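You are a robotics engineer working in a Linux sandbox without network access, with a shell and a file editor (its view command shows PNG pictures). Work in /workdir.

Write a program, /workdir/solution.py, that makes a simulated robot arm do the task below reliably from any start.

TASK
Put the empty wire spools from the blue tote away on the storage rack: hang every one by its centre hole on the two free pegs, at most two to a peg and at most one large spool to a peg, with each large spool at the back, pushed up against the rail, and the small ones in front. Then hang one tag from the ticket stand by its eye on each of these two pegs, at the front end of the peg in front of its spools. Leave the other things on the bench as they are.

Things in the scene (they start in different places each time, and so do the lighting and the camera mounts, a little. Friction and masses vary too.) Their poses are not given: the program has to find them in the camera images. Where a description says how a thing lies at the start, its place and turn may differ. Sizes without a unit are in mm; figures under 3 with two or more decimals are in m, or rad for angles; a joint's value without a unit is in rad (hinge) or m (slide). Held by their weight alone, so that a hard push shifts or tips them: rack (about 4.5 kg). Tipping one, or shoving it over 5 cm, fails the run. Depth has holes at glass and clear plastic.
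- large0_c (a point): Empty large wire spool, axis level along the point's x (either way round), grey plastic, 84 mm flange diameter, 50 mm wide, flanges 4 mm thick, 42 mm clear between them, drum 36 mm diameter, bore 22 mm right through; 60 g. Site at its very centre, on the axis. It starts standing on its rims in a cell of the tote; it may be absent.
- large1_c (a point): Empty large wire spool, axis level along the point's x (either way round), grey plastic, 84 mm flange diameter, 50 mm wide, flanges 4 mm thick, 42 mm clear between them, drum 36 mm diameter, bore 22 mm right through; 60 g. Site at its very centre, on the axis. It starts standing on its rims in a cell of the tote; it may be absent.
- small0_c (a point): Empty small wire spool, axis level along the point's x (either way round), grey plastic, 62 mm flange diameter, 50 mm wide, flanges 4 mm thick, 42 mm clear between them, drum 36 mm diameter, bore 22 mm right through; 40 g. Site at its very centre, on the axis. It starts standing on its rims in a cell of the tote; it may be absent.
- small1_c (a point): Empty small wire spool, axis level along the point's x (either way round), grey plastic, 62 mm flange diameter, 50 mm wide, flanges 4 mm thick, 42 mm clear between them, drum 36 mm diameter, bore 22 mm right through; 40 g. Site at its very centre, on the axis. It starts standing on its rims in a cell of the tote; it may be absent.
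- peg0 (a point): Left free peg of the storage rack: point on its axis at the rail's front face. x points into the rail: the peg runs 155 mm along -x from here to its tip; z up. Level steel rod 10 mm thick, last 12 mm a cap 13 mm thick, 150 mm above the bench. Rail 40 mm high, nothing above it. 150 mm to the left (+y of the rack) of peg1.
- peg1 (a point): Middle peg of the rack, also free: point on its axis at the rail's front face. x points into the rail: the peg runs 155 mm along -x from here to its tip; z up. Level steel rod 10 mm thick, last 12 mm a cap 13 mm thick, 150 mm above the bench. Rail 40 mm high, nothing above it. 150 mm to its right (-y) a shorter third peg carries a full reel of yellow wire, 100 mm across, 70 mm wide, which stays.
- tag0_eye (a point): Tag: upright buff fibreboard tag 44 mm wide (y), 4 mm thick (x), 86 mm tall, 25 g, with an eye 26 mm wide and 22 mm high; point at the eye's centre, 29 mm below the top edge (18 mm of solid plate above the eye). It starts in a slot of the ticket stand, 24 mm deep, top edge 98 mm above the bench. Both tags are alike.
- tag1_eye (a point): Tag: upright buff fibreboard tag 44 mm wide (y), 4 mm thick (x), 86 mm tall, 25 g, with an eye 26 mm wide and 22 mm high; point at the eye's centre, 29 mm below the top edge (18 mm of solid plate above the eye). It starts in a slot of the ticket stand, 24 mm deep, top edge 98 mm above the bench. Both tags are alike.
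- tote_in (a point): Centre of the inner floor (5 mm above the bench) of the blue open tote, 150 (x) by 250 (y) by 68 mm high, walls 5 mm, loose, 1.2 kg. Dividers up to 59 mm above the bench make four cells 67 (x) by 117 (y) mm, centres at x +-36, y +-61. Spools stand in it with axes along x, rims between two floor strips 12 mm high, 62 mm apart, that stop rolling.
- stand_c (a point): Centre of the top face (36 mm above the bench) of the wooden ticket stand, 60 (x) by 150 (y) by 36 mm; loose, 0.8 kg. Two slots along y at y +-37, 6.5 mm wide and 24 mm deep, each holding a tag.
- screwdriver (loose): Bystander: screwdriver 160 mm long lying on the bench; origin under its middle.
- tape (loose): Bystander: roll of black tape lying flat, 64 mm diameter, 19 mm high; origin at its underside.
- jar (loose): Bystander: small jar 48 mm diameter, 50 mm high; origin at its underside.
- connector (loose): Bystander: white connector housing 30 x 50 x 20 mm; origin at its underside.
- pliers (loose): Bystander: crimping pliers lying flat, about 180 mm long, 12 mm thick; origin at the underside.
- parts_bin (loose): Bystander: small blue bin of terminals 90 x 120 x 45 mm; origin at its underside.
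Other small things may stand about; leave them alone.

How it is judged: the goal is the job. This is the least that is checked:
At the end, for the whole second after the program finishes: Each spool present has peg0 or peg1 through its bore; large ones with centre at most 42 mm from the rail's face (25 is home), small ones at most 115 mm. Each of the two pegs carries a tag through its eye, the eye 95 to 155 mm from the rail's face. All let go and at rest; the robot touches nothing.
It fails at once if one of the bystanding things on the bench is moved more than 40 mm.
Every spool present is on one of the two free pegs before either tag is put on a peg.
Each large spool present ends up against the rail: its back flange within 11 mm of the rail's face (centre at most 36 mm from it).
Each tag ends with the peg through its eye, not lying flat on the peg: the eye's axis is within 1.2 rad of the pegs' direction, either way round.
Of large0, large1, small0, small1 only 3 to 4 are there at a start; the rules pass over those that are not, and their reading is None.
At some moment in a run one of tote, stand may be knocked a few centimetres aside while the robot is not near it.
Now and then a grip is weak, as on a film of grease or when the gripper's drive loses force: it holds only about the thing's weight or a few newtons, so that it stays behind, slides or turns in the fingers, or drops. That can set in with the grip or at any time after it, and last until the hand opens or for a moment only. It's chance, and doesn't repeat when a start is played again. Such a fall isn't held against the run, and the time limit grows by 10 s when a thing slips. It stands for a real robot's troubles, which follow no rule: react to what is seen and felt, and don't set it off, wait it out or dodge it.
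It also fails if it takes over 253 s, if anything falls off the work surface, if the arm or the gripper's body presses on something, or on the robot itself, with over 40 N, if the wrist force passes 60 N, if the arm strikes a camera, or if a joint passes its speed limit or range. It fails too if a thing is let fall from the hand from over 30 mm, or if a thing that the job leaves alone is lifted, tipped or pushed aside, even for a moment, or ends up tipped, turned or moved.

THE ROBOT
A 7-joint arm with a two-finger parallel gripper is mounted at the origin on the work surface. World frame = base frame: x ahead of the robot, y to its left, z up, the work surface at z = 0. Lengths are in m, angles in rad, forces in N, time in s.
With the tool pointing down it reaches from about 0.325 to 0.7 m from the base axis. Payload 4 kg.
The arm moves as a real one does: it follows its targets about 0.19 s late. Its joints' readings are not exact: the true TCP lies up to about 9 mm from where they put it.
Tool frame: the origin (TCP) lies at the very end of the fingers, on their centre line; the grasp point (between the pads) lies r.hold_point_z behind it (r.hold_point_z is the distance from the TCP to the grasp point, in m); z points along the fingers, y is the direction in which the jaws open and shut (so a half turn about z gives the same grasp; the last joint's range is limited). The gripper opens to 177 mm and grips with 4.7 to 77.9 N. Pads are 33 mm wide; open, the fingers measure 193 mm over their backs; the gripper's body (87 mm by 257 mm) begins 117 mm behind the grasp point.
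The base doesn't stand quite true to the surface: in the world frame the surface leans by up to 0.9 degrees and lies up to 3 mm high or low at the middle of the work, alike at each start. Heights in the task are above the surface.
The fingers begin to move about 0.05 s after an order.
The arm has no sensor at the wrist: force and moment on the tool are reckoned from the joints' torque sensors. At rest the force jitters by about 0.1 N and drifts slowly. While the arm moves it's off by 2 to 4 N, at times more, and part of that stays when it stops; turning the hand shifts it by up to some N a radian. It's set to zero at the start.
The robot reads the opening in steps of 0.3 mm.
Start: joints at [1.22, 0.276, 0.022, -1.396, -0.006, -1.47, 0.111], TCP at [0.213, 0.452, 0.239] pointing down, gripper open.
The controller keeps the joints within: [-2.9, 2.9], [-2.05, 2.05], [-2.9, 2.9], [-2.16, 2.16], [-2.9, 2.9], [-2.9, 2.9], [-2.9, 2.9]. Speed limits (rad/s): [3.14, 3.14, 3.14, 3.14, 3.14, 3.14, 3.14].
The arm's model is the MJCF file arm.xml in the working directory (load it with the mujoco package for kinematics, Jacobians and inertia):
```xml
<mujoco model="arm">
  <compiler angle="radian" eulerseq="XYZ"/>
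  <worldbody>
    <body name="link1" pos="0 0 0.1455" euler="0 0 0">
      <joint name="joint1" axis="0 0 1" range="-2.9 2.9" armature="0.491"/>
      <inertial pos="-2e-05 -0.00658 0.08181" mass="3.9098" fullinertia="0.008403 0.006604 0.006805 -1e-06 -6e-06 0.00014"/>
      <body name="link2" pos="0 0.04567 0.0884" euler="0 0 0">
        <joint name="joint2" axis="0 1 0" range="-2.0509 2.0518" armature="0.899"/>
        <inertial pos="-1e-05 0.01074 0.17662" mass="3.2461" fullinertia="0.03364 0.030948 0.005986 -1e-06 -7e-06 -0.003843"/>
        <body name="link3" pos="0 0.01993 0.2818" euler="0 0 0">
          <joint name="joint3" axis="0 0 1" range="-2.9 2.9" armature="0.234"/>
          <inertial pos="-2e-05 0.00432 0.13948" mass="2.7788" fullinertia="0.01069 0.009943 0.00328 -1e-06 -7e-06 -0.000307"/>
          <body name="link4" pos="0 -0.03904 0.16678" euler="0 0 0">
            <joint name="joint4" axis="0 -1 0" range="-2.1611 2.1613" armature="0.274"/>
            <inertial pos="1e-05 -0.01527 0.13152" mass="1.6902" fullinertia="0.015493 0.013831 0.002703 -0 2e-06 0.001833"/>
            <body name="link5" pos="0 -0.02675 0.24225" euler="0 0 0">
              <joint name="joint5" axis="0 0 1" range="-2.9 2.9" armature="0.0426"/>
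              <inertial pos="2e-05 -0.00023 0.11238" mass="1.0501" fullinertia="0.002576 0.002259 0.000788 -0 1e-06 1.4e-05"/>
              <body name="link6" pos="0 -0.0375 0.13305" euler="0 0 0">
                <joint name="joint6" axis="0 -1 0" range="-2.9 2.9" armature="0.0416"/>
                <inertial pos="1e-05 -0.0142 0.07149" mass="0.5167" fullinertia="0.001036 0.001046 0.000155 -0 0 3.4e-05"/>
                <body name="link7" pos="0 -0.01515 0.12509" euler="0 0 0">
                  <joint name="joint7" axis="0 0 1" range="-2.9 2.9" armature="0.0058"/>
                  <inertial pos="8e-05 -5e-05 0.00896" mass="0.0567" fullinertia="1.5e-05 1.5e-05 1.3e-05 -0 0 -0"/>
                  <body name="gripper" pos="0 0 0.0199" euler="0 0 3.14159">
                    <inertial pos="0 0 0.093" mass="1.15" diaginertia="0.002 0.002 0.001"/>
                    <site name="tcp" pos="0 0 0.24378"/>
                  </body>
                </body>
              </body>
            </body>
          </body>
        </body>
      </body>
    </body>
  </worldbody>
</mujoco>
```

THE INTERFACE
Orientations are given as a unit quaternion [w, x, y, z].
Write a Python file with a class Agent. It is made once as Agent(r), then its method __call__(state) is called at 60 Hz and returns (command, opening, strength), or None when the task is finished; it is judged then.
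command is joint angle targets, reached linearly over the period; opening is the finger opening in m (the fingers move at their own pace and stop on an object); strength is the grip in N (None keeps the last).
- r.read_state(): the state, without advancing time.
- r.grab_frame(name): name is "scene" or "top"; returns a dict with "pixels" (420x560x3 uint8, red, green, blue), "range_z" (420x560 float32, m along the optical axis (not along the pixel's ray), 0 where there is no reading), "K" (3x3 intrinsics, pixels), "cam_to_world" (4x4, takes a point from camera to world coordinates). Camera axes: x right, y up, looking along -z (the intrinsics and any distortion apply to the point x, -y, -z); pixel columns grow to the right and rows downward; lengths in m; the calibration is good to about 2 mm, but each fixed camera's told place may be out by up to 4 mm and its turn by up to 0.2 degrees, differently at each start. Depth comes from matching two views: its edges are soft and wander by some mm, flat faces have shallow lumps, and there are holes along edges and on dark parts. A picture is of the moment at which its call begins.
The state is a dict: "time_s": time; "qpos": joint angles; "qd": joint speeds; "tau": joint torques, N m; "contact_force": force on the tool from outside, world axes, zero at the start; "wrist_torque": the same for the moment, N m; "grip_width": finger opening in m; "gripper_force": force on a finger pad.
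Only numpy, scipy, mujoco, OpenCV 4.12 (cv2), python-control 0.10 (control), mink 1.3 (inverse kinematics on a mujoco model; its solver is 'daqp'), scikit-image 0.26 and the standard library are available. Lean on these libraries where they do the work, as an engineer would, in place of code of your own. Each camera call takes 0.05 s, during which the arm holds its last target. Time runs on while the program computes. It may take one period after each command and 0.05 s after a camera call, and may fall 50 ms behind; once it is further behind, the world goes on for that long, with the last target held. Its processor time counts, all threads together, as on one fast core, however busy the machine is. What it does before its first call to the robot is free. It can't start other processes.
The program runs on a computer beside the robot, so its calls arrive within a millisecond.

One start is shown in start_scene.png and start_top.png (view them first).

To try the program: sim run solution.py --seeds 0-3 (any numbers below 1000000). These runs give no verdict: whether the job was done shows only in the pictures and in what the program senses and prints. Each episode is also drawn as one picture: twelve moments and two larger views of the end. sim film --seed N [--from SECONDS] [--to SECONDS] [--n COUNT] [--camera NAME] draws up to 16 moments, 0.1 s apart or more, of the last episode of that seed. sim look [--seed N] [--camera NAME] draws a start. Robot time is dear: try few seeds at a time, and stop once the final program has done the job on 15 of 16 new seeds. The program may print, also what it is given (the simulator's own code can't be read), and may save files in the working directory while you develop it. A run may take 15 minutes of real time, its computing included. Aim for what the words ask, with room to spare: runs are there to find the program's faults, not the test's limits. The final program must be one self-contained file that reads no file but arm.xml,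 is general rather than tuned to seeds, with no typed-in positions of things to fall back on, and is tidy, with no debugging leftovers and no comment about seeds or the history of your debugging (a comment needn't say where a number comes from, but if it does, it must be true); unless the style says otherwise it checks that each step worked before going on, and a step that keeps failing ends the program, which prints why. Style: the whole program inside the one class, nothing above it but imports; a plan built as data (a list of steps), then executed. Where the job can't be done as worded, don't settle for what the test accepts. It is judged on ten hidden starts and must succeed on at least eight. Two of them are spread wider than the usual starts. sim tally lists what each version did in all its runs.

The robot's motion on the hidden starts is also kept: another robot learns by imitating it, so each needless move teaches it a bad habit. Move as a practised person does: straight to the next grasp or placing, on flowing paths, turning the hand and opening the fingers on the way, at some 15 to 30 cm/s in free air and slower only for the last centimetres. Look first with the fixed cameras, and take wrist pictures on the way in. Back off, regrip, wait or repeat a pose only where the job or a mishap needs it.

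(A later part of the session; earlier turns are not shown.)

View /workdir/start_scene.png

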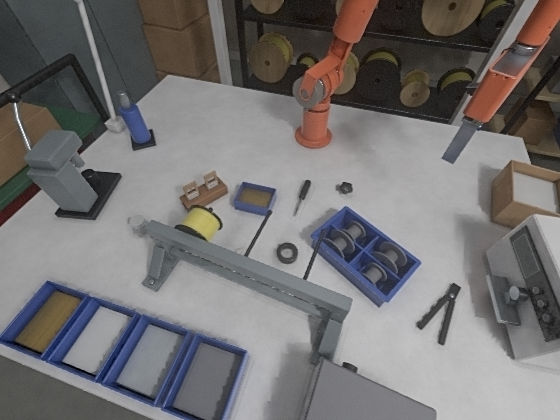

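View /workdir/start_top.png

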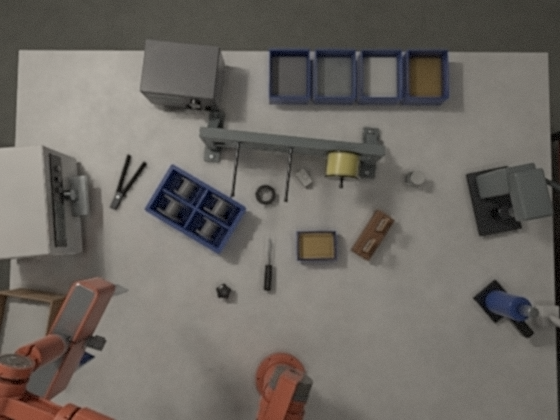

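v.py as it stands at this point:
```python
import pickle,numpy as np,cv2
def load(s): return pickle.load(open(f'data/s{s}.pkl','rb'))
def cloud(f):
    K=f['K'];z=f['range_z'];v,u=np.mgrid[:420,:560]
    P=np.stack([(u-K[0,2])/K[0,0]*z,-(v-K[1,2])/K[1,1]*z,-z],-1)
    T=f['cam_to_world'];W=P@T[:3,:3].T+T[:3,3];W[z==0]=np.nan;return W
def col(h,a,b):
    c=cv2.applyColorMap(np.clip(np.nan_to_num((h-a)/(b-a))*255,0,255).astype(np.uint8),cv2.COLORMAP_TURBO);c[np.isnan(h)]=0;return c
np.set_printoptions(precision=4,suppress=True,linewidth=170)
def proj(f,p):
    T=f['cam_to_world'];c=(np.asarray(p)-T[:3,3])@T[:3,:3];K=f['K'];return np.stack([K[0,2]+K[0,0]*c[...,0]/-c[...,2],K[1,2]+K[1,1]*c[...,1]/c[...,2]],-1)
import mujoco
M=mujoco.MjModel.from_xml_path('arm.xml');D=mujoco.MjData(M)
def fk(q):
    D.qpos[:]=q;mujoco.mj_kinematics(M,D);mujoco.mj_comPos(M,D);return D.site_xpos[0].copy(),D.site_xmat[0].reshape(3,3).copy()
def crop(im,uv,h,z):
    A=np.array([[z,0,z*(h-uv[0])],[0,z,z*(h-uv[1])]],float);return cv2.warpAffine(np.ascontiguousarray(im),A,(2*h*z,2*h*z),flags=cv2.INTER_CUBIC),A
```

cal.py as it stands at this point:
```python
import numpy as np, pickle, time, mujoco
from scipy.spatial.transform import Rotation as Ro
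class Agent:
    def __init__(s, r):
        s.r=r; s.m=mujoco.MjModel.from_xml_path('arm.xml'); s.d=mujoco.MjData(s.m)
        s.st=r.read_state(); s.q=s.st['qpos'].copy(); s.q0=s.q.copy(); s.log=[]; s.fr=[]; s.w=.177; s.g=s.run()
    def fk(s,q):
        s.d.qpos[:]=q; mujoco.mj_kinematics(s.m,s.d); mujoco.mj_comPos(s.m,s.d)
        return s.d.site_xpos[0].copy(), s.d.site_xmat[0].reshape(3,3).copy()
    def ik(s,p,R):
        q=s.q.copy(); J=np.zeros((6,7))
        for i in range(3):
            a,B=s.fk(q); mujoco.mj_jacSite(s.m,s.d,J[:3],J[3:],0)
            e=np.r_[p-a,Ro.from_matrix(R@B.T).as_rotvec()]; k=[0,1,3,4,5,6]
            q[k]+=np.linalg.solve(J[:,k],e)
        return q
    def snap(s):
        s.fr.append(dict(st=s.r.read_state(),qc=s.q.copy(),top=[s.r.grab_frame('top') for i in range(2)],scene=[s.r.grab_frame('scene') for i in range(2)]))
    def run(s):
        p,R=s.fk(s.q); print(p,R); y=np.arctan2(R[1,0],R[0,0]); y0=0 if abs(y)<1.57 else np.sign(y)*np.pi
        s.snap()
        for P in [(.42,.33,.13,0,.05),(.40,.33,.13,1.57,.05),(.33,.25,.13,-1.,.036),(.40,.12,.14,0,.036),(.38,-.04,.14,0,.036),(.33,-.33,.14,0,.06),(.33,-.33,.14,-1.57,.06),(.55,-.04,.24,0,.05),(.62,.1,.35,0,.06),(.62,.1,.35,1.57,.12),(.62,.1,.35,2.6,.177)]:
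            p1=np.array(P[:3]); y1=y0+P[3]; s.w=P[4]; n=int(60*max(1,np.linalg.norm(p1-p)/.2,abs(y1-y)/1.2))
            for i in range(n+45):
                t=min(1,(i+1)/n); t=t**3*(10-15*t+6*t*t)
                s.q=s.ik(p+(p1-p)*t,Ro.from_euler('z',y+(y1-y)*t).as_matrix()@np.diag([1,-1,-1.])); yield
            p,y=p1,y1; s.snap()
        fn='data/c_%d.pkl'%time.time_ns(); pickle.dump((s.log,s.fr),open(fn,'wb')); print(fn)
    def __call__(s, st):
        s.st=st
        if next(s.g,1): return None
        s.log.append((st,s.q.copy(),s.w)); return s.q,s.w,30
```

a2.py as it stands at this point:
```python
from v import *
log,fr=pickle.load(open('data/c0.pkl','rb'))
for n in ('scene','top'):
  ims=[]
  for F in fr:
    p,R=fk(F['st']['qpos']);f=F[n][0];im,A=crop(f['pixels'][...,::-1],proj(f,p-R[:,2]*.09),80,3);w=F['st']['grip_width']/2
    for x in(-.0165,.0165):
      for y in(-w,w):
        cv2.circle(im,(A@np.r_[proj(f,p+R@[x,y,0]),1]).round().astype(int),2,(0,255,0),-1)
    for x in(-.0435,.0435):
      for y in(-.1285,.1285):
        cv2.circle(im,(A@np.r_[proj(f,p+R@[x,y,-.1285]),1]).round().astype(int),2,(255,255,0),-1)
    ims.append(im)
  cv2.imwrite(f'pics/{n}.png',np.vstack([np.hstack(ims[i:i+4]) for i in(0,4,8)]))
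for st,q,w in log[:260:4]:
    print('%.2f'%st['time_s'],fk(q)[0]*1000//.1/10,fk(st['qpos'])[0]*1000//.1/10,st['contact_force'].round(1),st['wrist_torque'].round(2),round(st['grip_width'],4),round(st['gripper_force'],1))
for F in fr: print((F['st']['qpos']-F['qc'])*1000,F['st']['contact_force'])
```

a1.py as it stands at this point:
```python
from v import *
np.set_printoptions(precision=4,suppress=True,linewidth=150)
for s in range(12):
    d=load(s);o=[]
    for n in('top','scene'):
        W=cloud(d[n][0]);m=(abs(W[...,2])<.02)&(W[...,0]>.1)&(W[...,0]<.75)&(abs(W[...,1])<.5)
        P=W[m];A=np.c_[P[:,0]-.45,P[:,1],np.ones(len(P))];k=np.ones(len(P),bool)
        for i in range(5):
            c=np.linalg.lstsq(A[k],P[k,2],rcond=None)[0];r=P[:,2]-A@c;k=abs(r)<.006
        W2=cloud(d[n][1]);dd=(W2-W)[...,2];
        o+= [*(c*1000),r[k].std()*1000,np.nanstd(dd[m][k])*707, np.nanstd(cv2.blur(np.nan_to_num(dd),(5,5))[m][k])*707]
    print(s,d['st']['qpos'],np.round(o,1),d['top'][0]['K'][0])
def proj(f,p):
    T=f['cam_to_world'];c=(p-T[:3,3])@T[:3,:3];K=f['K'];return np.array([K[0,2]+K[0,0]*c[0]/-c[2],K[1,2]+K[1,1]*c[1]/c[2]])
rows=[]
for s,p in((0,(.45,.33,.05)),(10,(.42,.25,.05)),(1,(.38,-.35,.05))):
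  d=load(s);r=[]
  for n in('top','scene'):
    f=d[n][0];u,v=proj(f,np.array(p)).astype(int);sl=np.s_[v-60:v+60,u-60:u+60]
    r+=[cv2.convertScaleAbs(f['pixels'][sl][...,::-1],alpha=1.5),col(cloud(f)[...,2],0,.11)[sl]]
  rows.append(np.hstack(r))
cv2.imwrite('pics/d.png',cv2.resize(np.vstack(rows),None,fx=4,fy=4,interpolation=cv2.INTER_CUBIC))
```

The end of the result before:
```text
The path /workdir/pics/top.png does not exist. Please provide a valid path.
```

```bash
cd /workdir; ls -la data/c_*; rm data/c_*; df -h . | tail -1
python - <<'E'
s=open('cal.py').read()
s=s.replace("import numpy as np,","import os, numpy as np,")
s=s.replace("fn='data/c_%d.pkl'%time.time_ns(); pickle.dump((s.log,s.fr),open(fn,'wb')); print(fn)","fn='data/c_%d'%time.time_ns(); os.mkdir(fn); pickle.dump(s.log,open(fn+'/log.pkl','wb')); [pickle.dump(F,open(fn+'/%d.pkl'%i,'wb')) for i,F in enumerate(s.fr)]; print(fn)")
open('cal.py','w').write(s)
s=open('a2.py').read().replace("pickle.load(open('data/c0.pkl','rb'))","loadc(0)")
open('a2.py','w').write(s)
open('v.py','a').write("def loadc(s): return pickle.load(open(f'data/c{s}/log.pkl','rb')),[pickle.load(open(f'data/c{s}/{i}.pkl','rb')) for i in range(12)]\n")
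E
sim run cal.py --seeds 0-2 > /tmp/o; grep seed /tmp/o; awk '/^seed/{s=$2; sub(":","",s)} /^ *data\/c_/{system("mv "$1" data/c"s)}' /tmp/o; python a2.py
```

```text
-rw-r--r-- 1 agent agent 67108864 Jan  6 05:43 data/c_1799214226536699169.pkl
-rw-r--r-- 1 agent agent 67108864 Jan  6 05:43 data/c_1799214226723615139.pkl
-rw-r--r-- 1 agent agent 67108864 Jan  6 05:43 data/c_1799214227437045482.pkl
/dev/vda        252G  2.2G   79G   3% /
seed 0: ran (26.7 s, 0.05 s of it while the program computed)
seed 1: ran (26.65 s)
seed 2: ran (26.65 s)
seed 0 drawn, picture: /workdir/pics/film_18_0.png
seed 1 drawn, picture: /workdir/pics/film_18_1.png
seed 2 drawn, picture: /workdir/pics/film_18_2.png
0.00 [211.4 450.7 236.9] [211.4 450.7 236.9] [0. 0. 0.] [-0. -0. -0.] 0.1774 0.0
0.27 [211.9 450.4 236.6] [211.5 450.7 236.9] [ 0.  -0.1 -0.2] [-0.01  0.01  0.01] 0.1766 0.0
0.33 [214.  449.2 235.5] [211.6 450.5 237.2] [-0.4 -0.7  0.3] [-0.13  0.06  0.04] 0.168 0.0
0.40 [218.6 446.5 233.2] [211.7 450.3 237. ] [-0.3 -0.6  0.5] [-0.11  0.06  0.03] 0.1557 0.0
0.47 [226.1 442.2 229.4] [212.2 449.8 236.1] [-0.9 -0.7 -0.2] [-0.15  0.13  0.06] 0.1426 0.0
0.53 [236.6 436.1 223.9] [214.1 448.8 234.5] [-1.6  0.4 -0. ] [-0.02  0.15  0.03] 0.1295 0.0
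0.60 [250.1 428.3 217. ] [219.9 445.8 231.6] [-0.8  0.2 -0.7] [-0.03  0.04 -0.  ] 0.1161 0.0
0.67 [266.1 419.  208.8] [228.2 441.1 227.5] [-0.6  0.3  0.1] [-0.01  0.05  0.  ] 0.1027 0.0
0.73 [284.1 408.6 199.6] [239.2 435.  222.5] [ 0.5  1.4 -1.2] [ 0.16 -0.2  -0.08] 0.0896 0.0
0.80 [303.3 397.5 189.7] [252.8 427.4 216.9] [-0.1  1.   0.3] [ 0.13 -0.07 -0.05] 0.0762 0.0
0.87 [323.1 386.  179.6] [268.6 418.4 209.4] [ 1.  -0.7  0.3] [-0.13 -0.2  -0.04] 0.0628 0.0
0.93 [342.6 374.8 169.6] [286.  408.4 200.6] [ 1.5 -0.9 -0.7] [-0.2  -0.29 -0.06] 0.0533 0.0
1.00 [360.9 364.1 160.2] [304.7 397.9 191.2] [ 2.4 -0.5 -0.7] [-0.14 -0.42 -0.11] 0.0508 0.0
1.07 [377.5 354.5 151.7] [323.7 387.  181.6] [ 2.9 -1.7 -0.2] [-0.34 -0.51 -0.12] 0.0502 0.0
1.13 [391.6 346.3 144.5] [342.6 376.1 172. ] [ 3.4 -1.2 -1.2] [-0.29 -0.56 -0.16] 0.0499 0.0
1.20 [402.9 339.8 138.7] [361.3 364.7 163.1] [ 5.2 -2.  -0.9] [-0.39 -0.81 -0.22] 0.0499 0.0
1.27 [411.2 335.  134.4] [377.8 354.3 155.1] [ 4.9 -3.9  0.5] [-0.61 -0.78 -0.22] 0.0499 0.0
1.33 [416.5 332.  131.7] [390.7 346.  147.8] [ 4.4 -3.8 -0.1] [-0.62 -0.7  -0.21] 0.0499 0.0
1.40 [419.1 330.4 130.4] [400.3 339.5 141.5] [ 5.1 -2.7 -1.8] [-0.53 -0.81 -0.23] 0.0499 0.0
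1.47 [419.9 330.  130. ] [407.2 334.6 136.6] [ 5.1 -3.6 -1. ] [-0.65 -0.85 -0.28] 0.0499 0.0
1.53 [419.9 329.9 129.9] [412.3 331.2 133.7] [ 4.4 -4.5 -0.4] [-0.76 -0.73 -0.24] 0.0499 0.0
1.60 [420.  330.  129.9] [415.7 330.  132.1] [ 4.8 -3.8 -0.8] [-0.67 -0.79 -0.26] 0.0499 0.0
1.67 [420.  329.9 129.9] [417.6 329.7 131.3] [ 5.2 -3.5 -1. ] [-0.64 -0.86 -0.28] 0.0499 0.0
1.73 [420.  329.9 129.9] [418.5 329.7 130.8] [ 5.  -3.7 -1. ] [-0.69 -0.84 -0.28] 0.0499 0.0
1.80 [420.  329.9 129.9] [419.  329.9 130.5] [ 5.2 -3.8 -1.1] [-0.71 -0.86 -0.3 ] 0.0499 0.0
1.87 [420.  329.9 129.9] [419.2 330.1 130.3] [ 5.2 -3.7 -1.1] [-0.7  -0.88 -0.29] 0.0499 0.0
1.93 [420.  329.9 129.9] [419.4 330.2 130.2] [ 5.3 -3.7 -1.1] [-0.7 -0.9 -0.3] 0.0499 0.0
2.00 [420.  329.9 129.9] [419.5 330.3 130.1] [ 5.4 -3.6 -1.2] [-0.68 -0.9  -0.3 ] 0.0499 0.0
2.07 [420.  329.9 129.9] [419.5 330.3 130. ] [ 5.4 -3.6 -1.4] [-0.68 -0.9  -0.3 ] 0.0499 0.0
2.13 [420.  329.9 129.9] [419.6 330.3 130. ] [ 5.3 -3.5 -1.4] [-0.68 -0.89 -0.3 ] 0.0499 0.0
2.20 [420.  329.9 129.9] [419.7 330.3 129.9] [ 5.3 -3.4 -1.4] [-0.67 -0.9  -0.3 ] 0.0499 0.0
2.27 [419.9 329.9 129.9] [419.7 330.3 129.9] [ 5.2 -3.5 -1.4] [-0.67 -0.87 -0.3 ] 0.0499 0.0
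2.53 [419.9 329.9 129.9] [419.9 330.1 130. ] [ 5.2 -3.6 -1.5] [-0.69 -0.89 -0.3 ] 0.0499 0.0
2.60 [419.7 330.  129.9] [419.9 330.  129.9] [ 5.3 -3.5 -1.6] [-0.7  -0.9  -0.31] 0.0499 0.0
2.67 [419.2 329.9 129.9] [420. 330. 130.] [ 5.4 -3.5 -1.6] [-0.68 -0.9  -0.31] 0.0499 0.0
2.73 [418.5 330.  129.9] [420.  329.9 129.9] [ 5.2 -3.8 -1.8] [-0.75 -0.87 -0.31] 0.0499 0.0
2.80 [417.5 329.9 130. ] [420. 330. 130.] [ 4.9 -3.8 -1.5] [-0.72 -0.82 -0.29] 0.0499 0.0
2.87 [416.1 330.  130. ] [420.2 330.1 130. ] [ 4.3 -4.1 -1. ] [-0.76 -0.74 -0.26] 0.0499 0.0
2.93 [414.6 329.9 129.9] [420.3 330.3 129.9] [ 5.6 -2.9 -0.6] [-0.55 -0.93 -0.29] 0.0499 0.0
3.00 [412.8 329.9 129.9] [419.8 330.5 129.4] [ 4.7 -2.5 -1.2] [-0.47 -0.81 -0.25] 0.0499 0.0
3.07 [410.9 330.  129.9] [418.5 330.3 129. ] [ 5.8 -2.1 -1.2] [-0.44 -1.01 -0.28] 0.0499 0.0
3.13 [409.  329.9 129.9] [417.  330.2 128.9] [ 3.9 -2.8 -1.2] [-0.54 -0.69 -0.18] 0.0499 0.0
3.20 [407.1 330.  129.9] [415.3 330.2 128.9] [ 2.6 -1.6 -0.7] [-0.3  -0.47 -0.1 ] 0.0499 0.0
3.27 [405.3 330.  130. ] [413.6 330.2 128.9] [ 2.  -0.7  0.5] [-0.1  -0.33 -0.08] 0.0499 0.0
3.33 [403.8 329.9 129.9] [411.8 330.2 128.9] [ 1.   0.1 -0.5] [ 0.01 -0.18 -0.05] 0.0499 0.0
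3.40 [402.4 329.9 129.9] [410.  330.2 128.9] [-0.7  0.3 -0.2] [0.04 0.1  0.01] 0.0499 0.0
3.47 [401.4 329.9 130. ] [408.3 330.2 128.9] [-1.9  1.6  0.3] [0.27 0.33 0.  ] 0.0499 0.0
3.53 [400.7 329.9 129.9] [406.9 330.2 129. ] [-2.   1.8 -0.8] [ 0.29  0.33 -0.01] 0.0499 0.0
3.60 [400.2 329.9 129.9] [405.6 330.2 129. ] [-2.5  0.5 -1.4] [0.05 0.36 0.04] 0.0499 0.0
3.67 [400.  329.9 129.9] [404.6 330.2 129. ] [-2.7  0.3 -1.1] [0.04 0.43 0.04] 0.0499 0.0
3.73 [400.  329.9 130. ] [403.9 330.2 129. ] [-2.7  0.7 -1.7] [0.08 0.39 0.03] 0.0499 0.0
3.80 [400.  329.9 129.9] [403.4 330.2 129. ] [-3.2  0.  -1. ] [-0.01  0.5   0.05] 0.0499 0.0
3.87 [400.  329.9 129.9] [403.2 330.2 129. ] [-3.2 -0.1 -0.9] [-0.03  0.53  0.06] 0.0499 0.0
3.93 [400.  329.9 129.9] [402.6 330.  129. ] [-3.7  0.2 -0.9] [0.02 0.6  0.05] 0.0499 0.0
4.00 [399.9 329.9 130. ] [402.  329.9 129.2] [-3.9  0.4 -0.6] [0.05 0.63 0.03] 0.0499 0.0
4.07 [400.  329.9 129.9] [401.6 329.8 129.4] [-3.8  0.8 -0.6] [0.11 0.63 0.02] 0.0499 0.0
4.13 [400.  329.9 129.9] [401.2 329.8 129.6] [-3.5  0.4 -0.6] [0.08 0.59 0.03] 0.0499 0.0
4.20 [400.  329.9 129.9] [400.9 329.9 129.8] [-3.6  0.8 -0.6] [0.13 0.59 0.01] 0.0499 0.0
4.27 [400.  329.9 129.9] [400.5 330.  129.9] [-3.3  0.6 -0.7] [0.1  0.53 0.01] 0.0499 0.0
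4.33 [399.9 330.  130. ] [400.4 330.1 130. ] [-3.4  0.7 -0.9] [0.1  0.54 0.02] 0.0499 0.0
4.40 [399.9 329.9 130. ] [400.2 330.1 130. ] [-3.5  0.6 -1. ] [0.08 0.54 0.02] 0.0499 0.0
4.47 [400.  330.  129.9] [400.2 330.1 130. ] [-3.4  0.6 -1. ] [0.08 0.53 0.02] 0.0499 0.0
4.73 [399.9 329.9 129.9] [400.  330.1 130. ] [-3.5  0.5 -0.9] [0.07 0.56 0.02] 0.0499 0.0
4.80 [399.9 329.9 129.9] [400.  330.1 130. ] [-3.4  0.6 -0.9] [0.07 0.57 0.03] 0.0477 0.0
4.87 [399.7 329.6 129.9] [400. 330. 130.] [-3.5  0.5 -0.9] [0.06 0.56 0.02] 0.0396 0.0
[0. 0. 0. 0. 0. 0. 0.] [0. 0. 0.]
[ 0.1827 -0.0618  0.779  -0.0783 -0.2806 -0.026   0.5024] [ 5.1739 -3.495  -1.3912]
[ 0.0569  0.0744  0.0264  0.2014 -0.1624  0.2875 -1.4506] [-3.4196  0.5223 -0.9597]
[-0.0612 -0.3194 -0.0379  0.0012  0.0048 -0.0687  1.0754] [ 2.4826 -9.2522 -0.933 ]
[-1.2694 -0.1134  2.8625 -0.3498  0.6938  0.4712 -1.8019] [ 4.1892 -5.0273 -0.3427]
[ 0.9198  0.0511  5.0887  0.1367 -0.0794  0.395  -0.0064] [ 3.4063 -4.0629 -0.9752]
[-0.8972 -0.057   0.9906 -0.1154  0.0779  0.0193  0.0184] [ 3.6429 -4.2935 -0.2402]
[-0.0074  0.012   0.0796  0.014   0.0845 -0.0086  1.505 ] [ -0.0713 -12.3503  -1.0386]
[-0.6087 -0.0318 -0.4042 -0.0133 -0.64   -0.0724 -1.0747] [ 4.3665 -5.5817 -1.0369]
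[-0.9121 -0.1011  0.0288 -0.0491 -0.1559 -0.0247  1.0657] [ 4.8449 -4.3964 -1.0889]
[-0.0596 -0.0113  0.0055 -0.0371 -0.1567 -0.009  -0.3857] [-2.9409  0.5647 -0.7888]
[ 0.2343  0.0145  0.0085 -0.0474 -0.1767 -0.0427 -0.0058] [-8.9229 -3.6226  0.0913]
```

View /workdir/pics/scene.png

View /workdir/pics/top.png

View /workdir/pics/film_18_0.png

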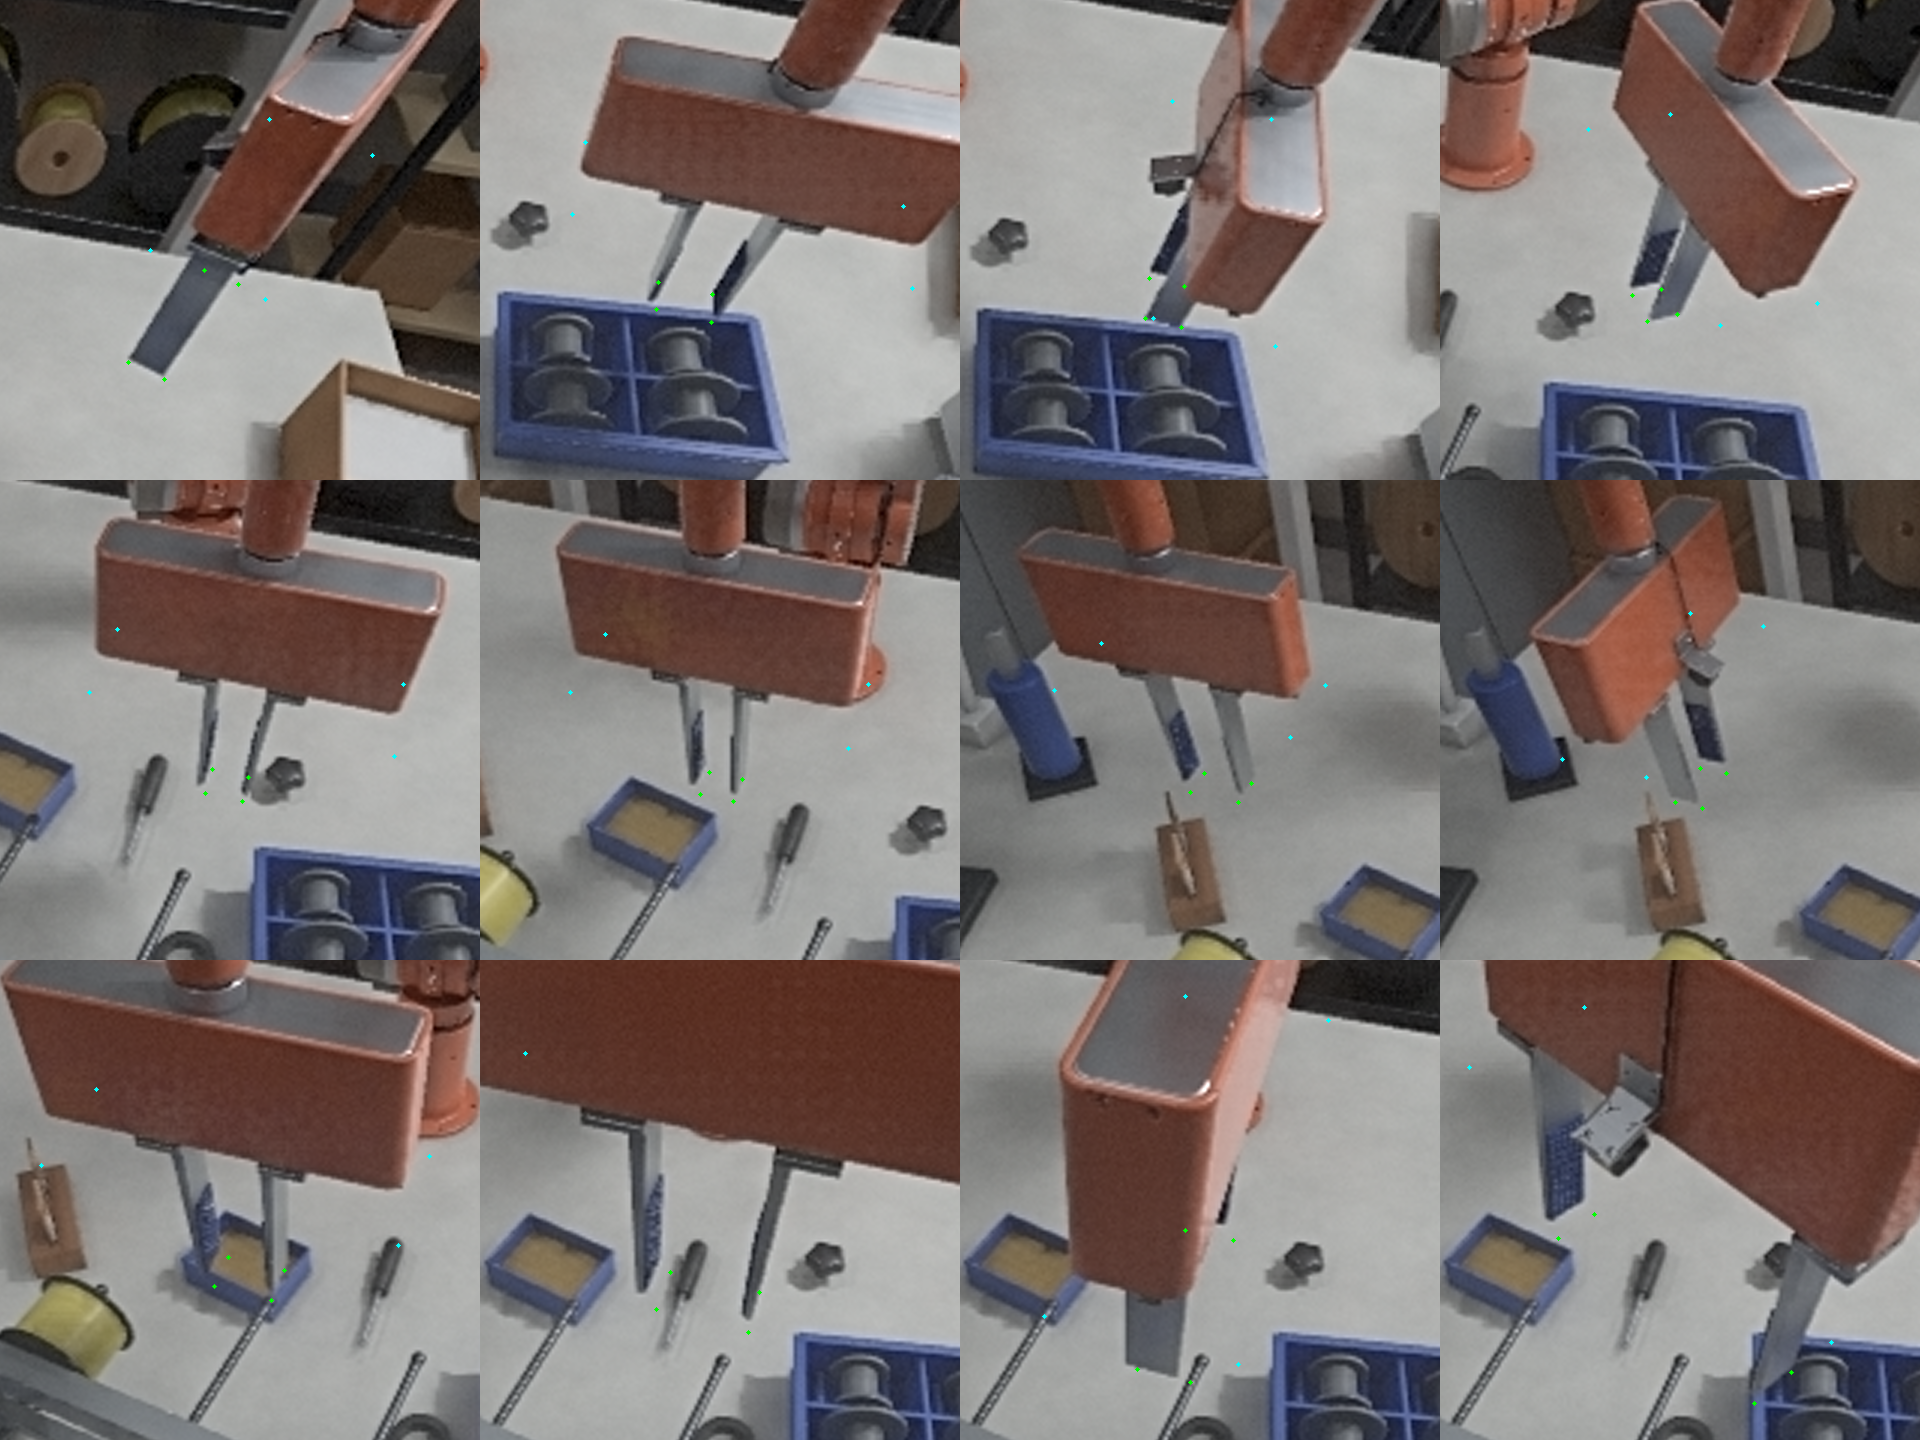

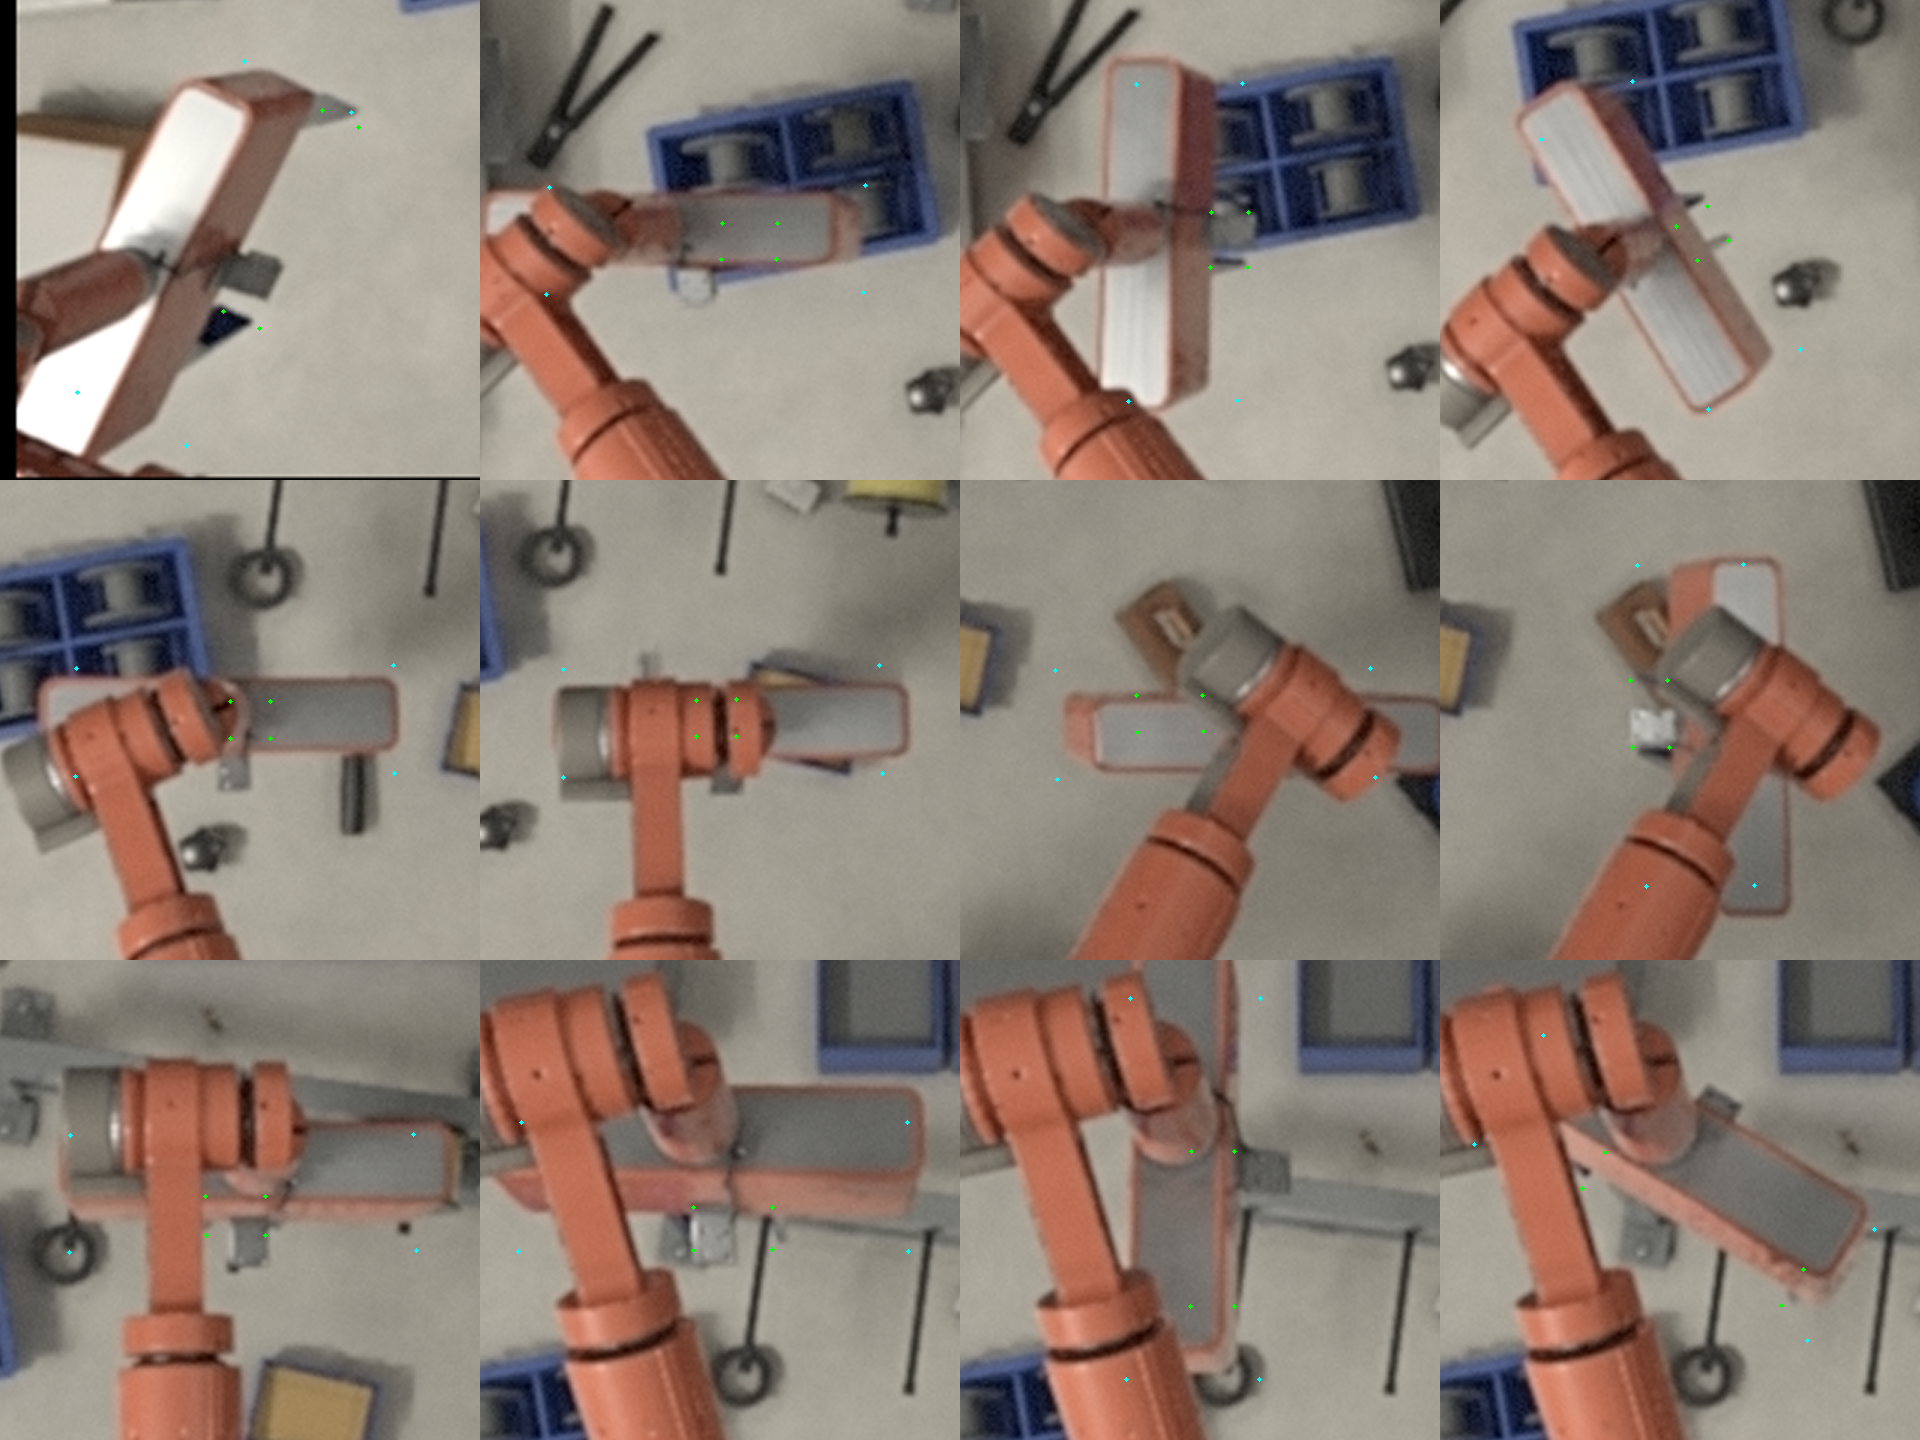

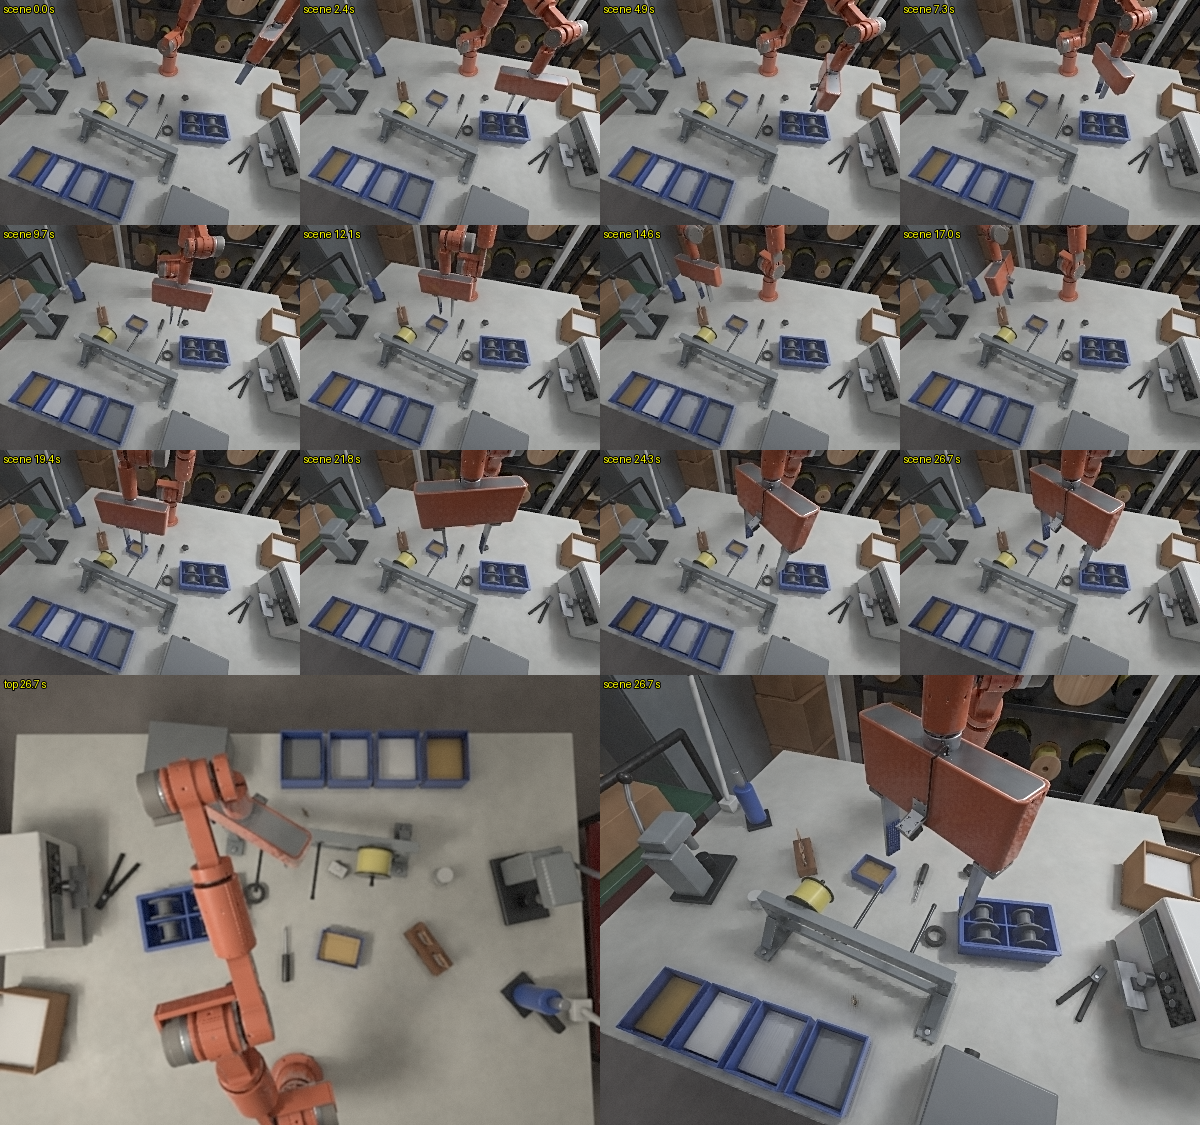

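```bash
cd /workdir; python -c "
import mujoco,mink;print(mujoco.__version__,mujoco.mj_multiRay.__doc__);import inspect;print(inspect.signature(mink.solve_ik))"
cat > a3.py <<'E'
from v import *
import matplotlib.pyplot as plt
log,fr=loadc(0)
fig,ax=plt.subplots(2,3,figsize=(20,14));ax=ax.ravel()
for i in(8,9,10,11):
  F=fr[i];p,R=fk(F['st']['qpos'])
  L=(cloud(F['scene'][0]).reshape(-1,3)-p)@R*1000;L=L[(abs(L[:,0])<90)&(abs(L[:,1])<160)&(L[:,2]>-270)&(L[:,2]<15)]
  ax[0].plot(L[:,0],-L[:,2],',');ax[1].plot(L[:,1],-L[:,2],',');ax[2].plot(L[:,0],L[:,1],',')
d=load(3)
for n in('top','scene'):
  L=np.vstack([cloud(f).reshape(-1,3) for f in d[n]])*1000;L=L[(L[:,0]>470)&(L[:,0]<790)&(L[:,1]>-340)&(L[:,1]<220)&(L[:,2]>10)]
  ax[3].plot(L[:,0],L[:,2],',');ax[4].plot(L[:,1],L[:,2],',');L=L[L[:,2]>110];ax[5].plot(L[:,0],L[:,1],',')
for a in ax:a.set_aspect(1);a.minorticks_on();a.grid(which='both',alpha=.3)
plt.tight_layout();plt.savefig('pics/d.png',dpi=95)
E
python a3.py
```

View /workdir/pics/d.png

```text
3.10.0 mj_multiRay(m: mujoco._structs.MjModel, d: mujoco._structs.MjData, pnt: typing.Annotated[numpy.typing.NDArray[numpy.float64], "[3, 1]"], vec: typing.Annotated[numpy.typing.NDArray[numpy.float64], "[m, 1]"], geomgroup: typing.Annotated[numpy.typing.NDArray[numpy.uint8], "[6, 1]"] | None, flg_static: bool, bodyexclude: typing.SupportsInt | typing.SupportsIndex, geomid: typing.Annotated[numpy.typing.NDArray[numpy.int32], "[m, 1]", "flags.writeable"], dist: typing.Annotated[numpy.typing.NDArray[numpy.float64], "[m, 1]", "flags.writeable"], normal: typing.Annotated[numpy.typing.NDArray[numpy.float64], "[m, 1]", "flags.writeable"] | None, nray: typing.SupportsInt | typing.SupportsIndex, cutoff: typing.SupportsFloat | typing.SupportsIndex) -> None

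Intersect multiple rays emanating from a single point, compute normals if given. Similar semantics to mj_ray, but vec, normal and dist are arrays. Geoms further than cutoff are ignored.

(configuration: mink.configuration.Configuration, tasks: Sequence[mink.tasks.task.BaseTask], dt: float, solver: str, damping: float = 1e-12, safety_break: bool = False, limits: Optional[Sequence[mink.limits.limit.Limit]] = None, constraints: Optional[Sequence[mink.tasks.task.Task]] = None, **kwargs) -> numpy.ndarray
```

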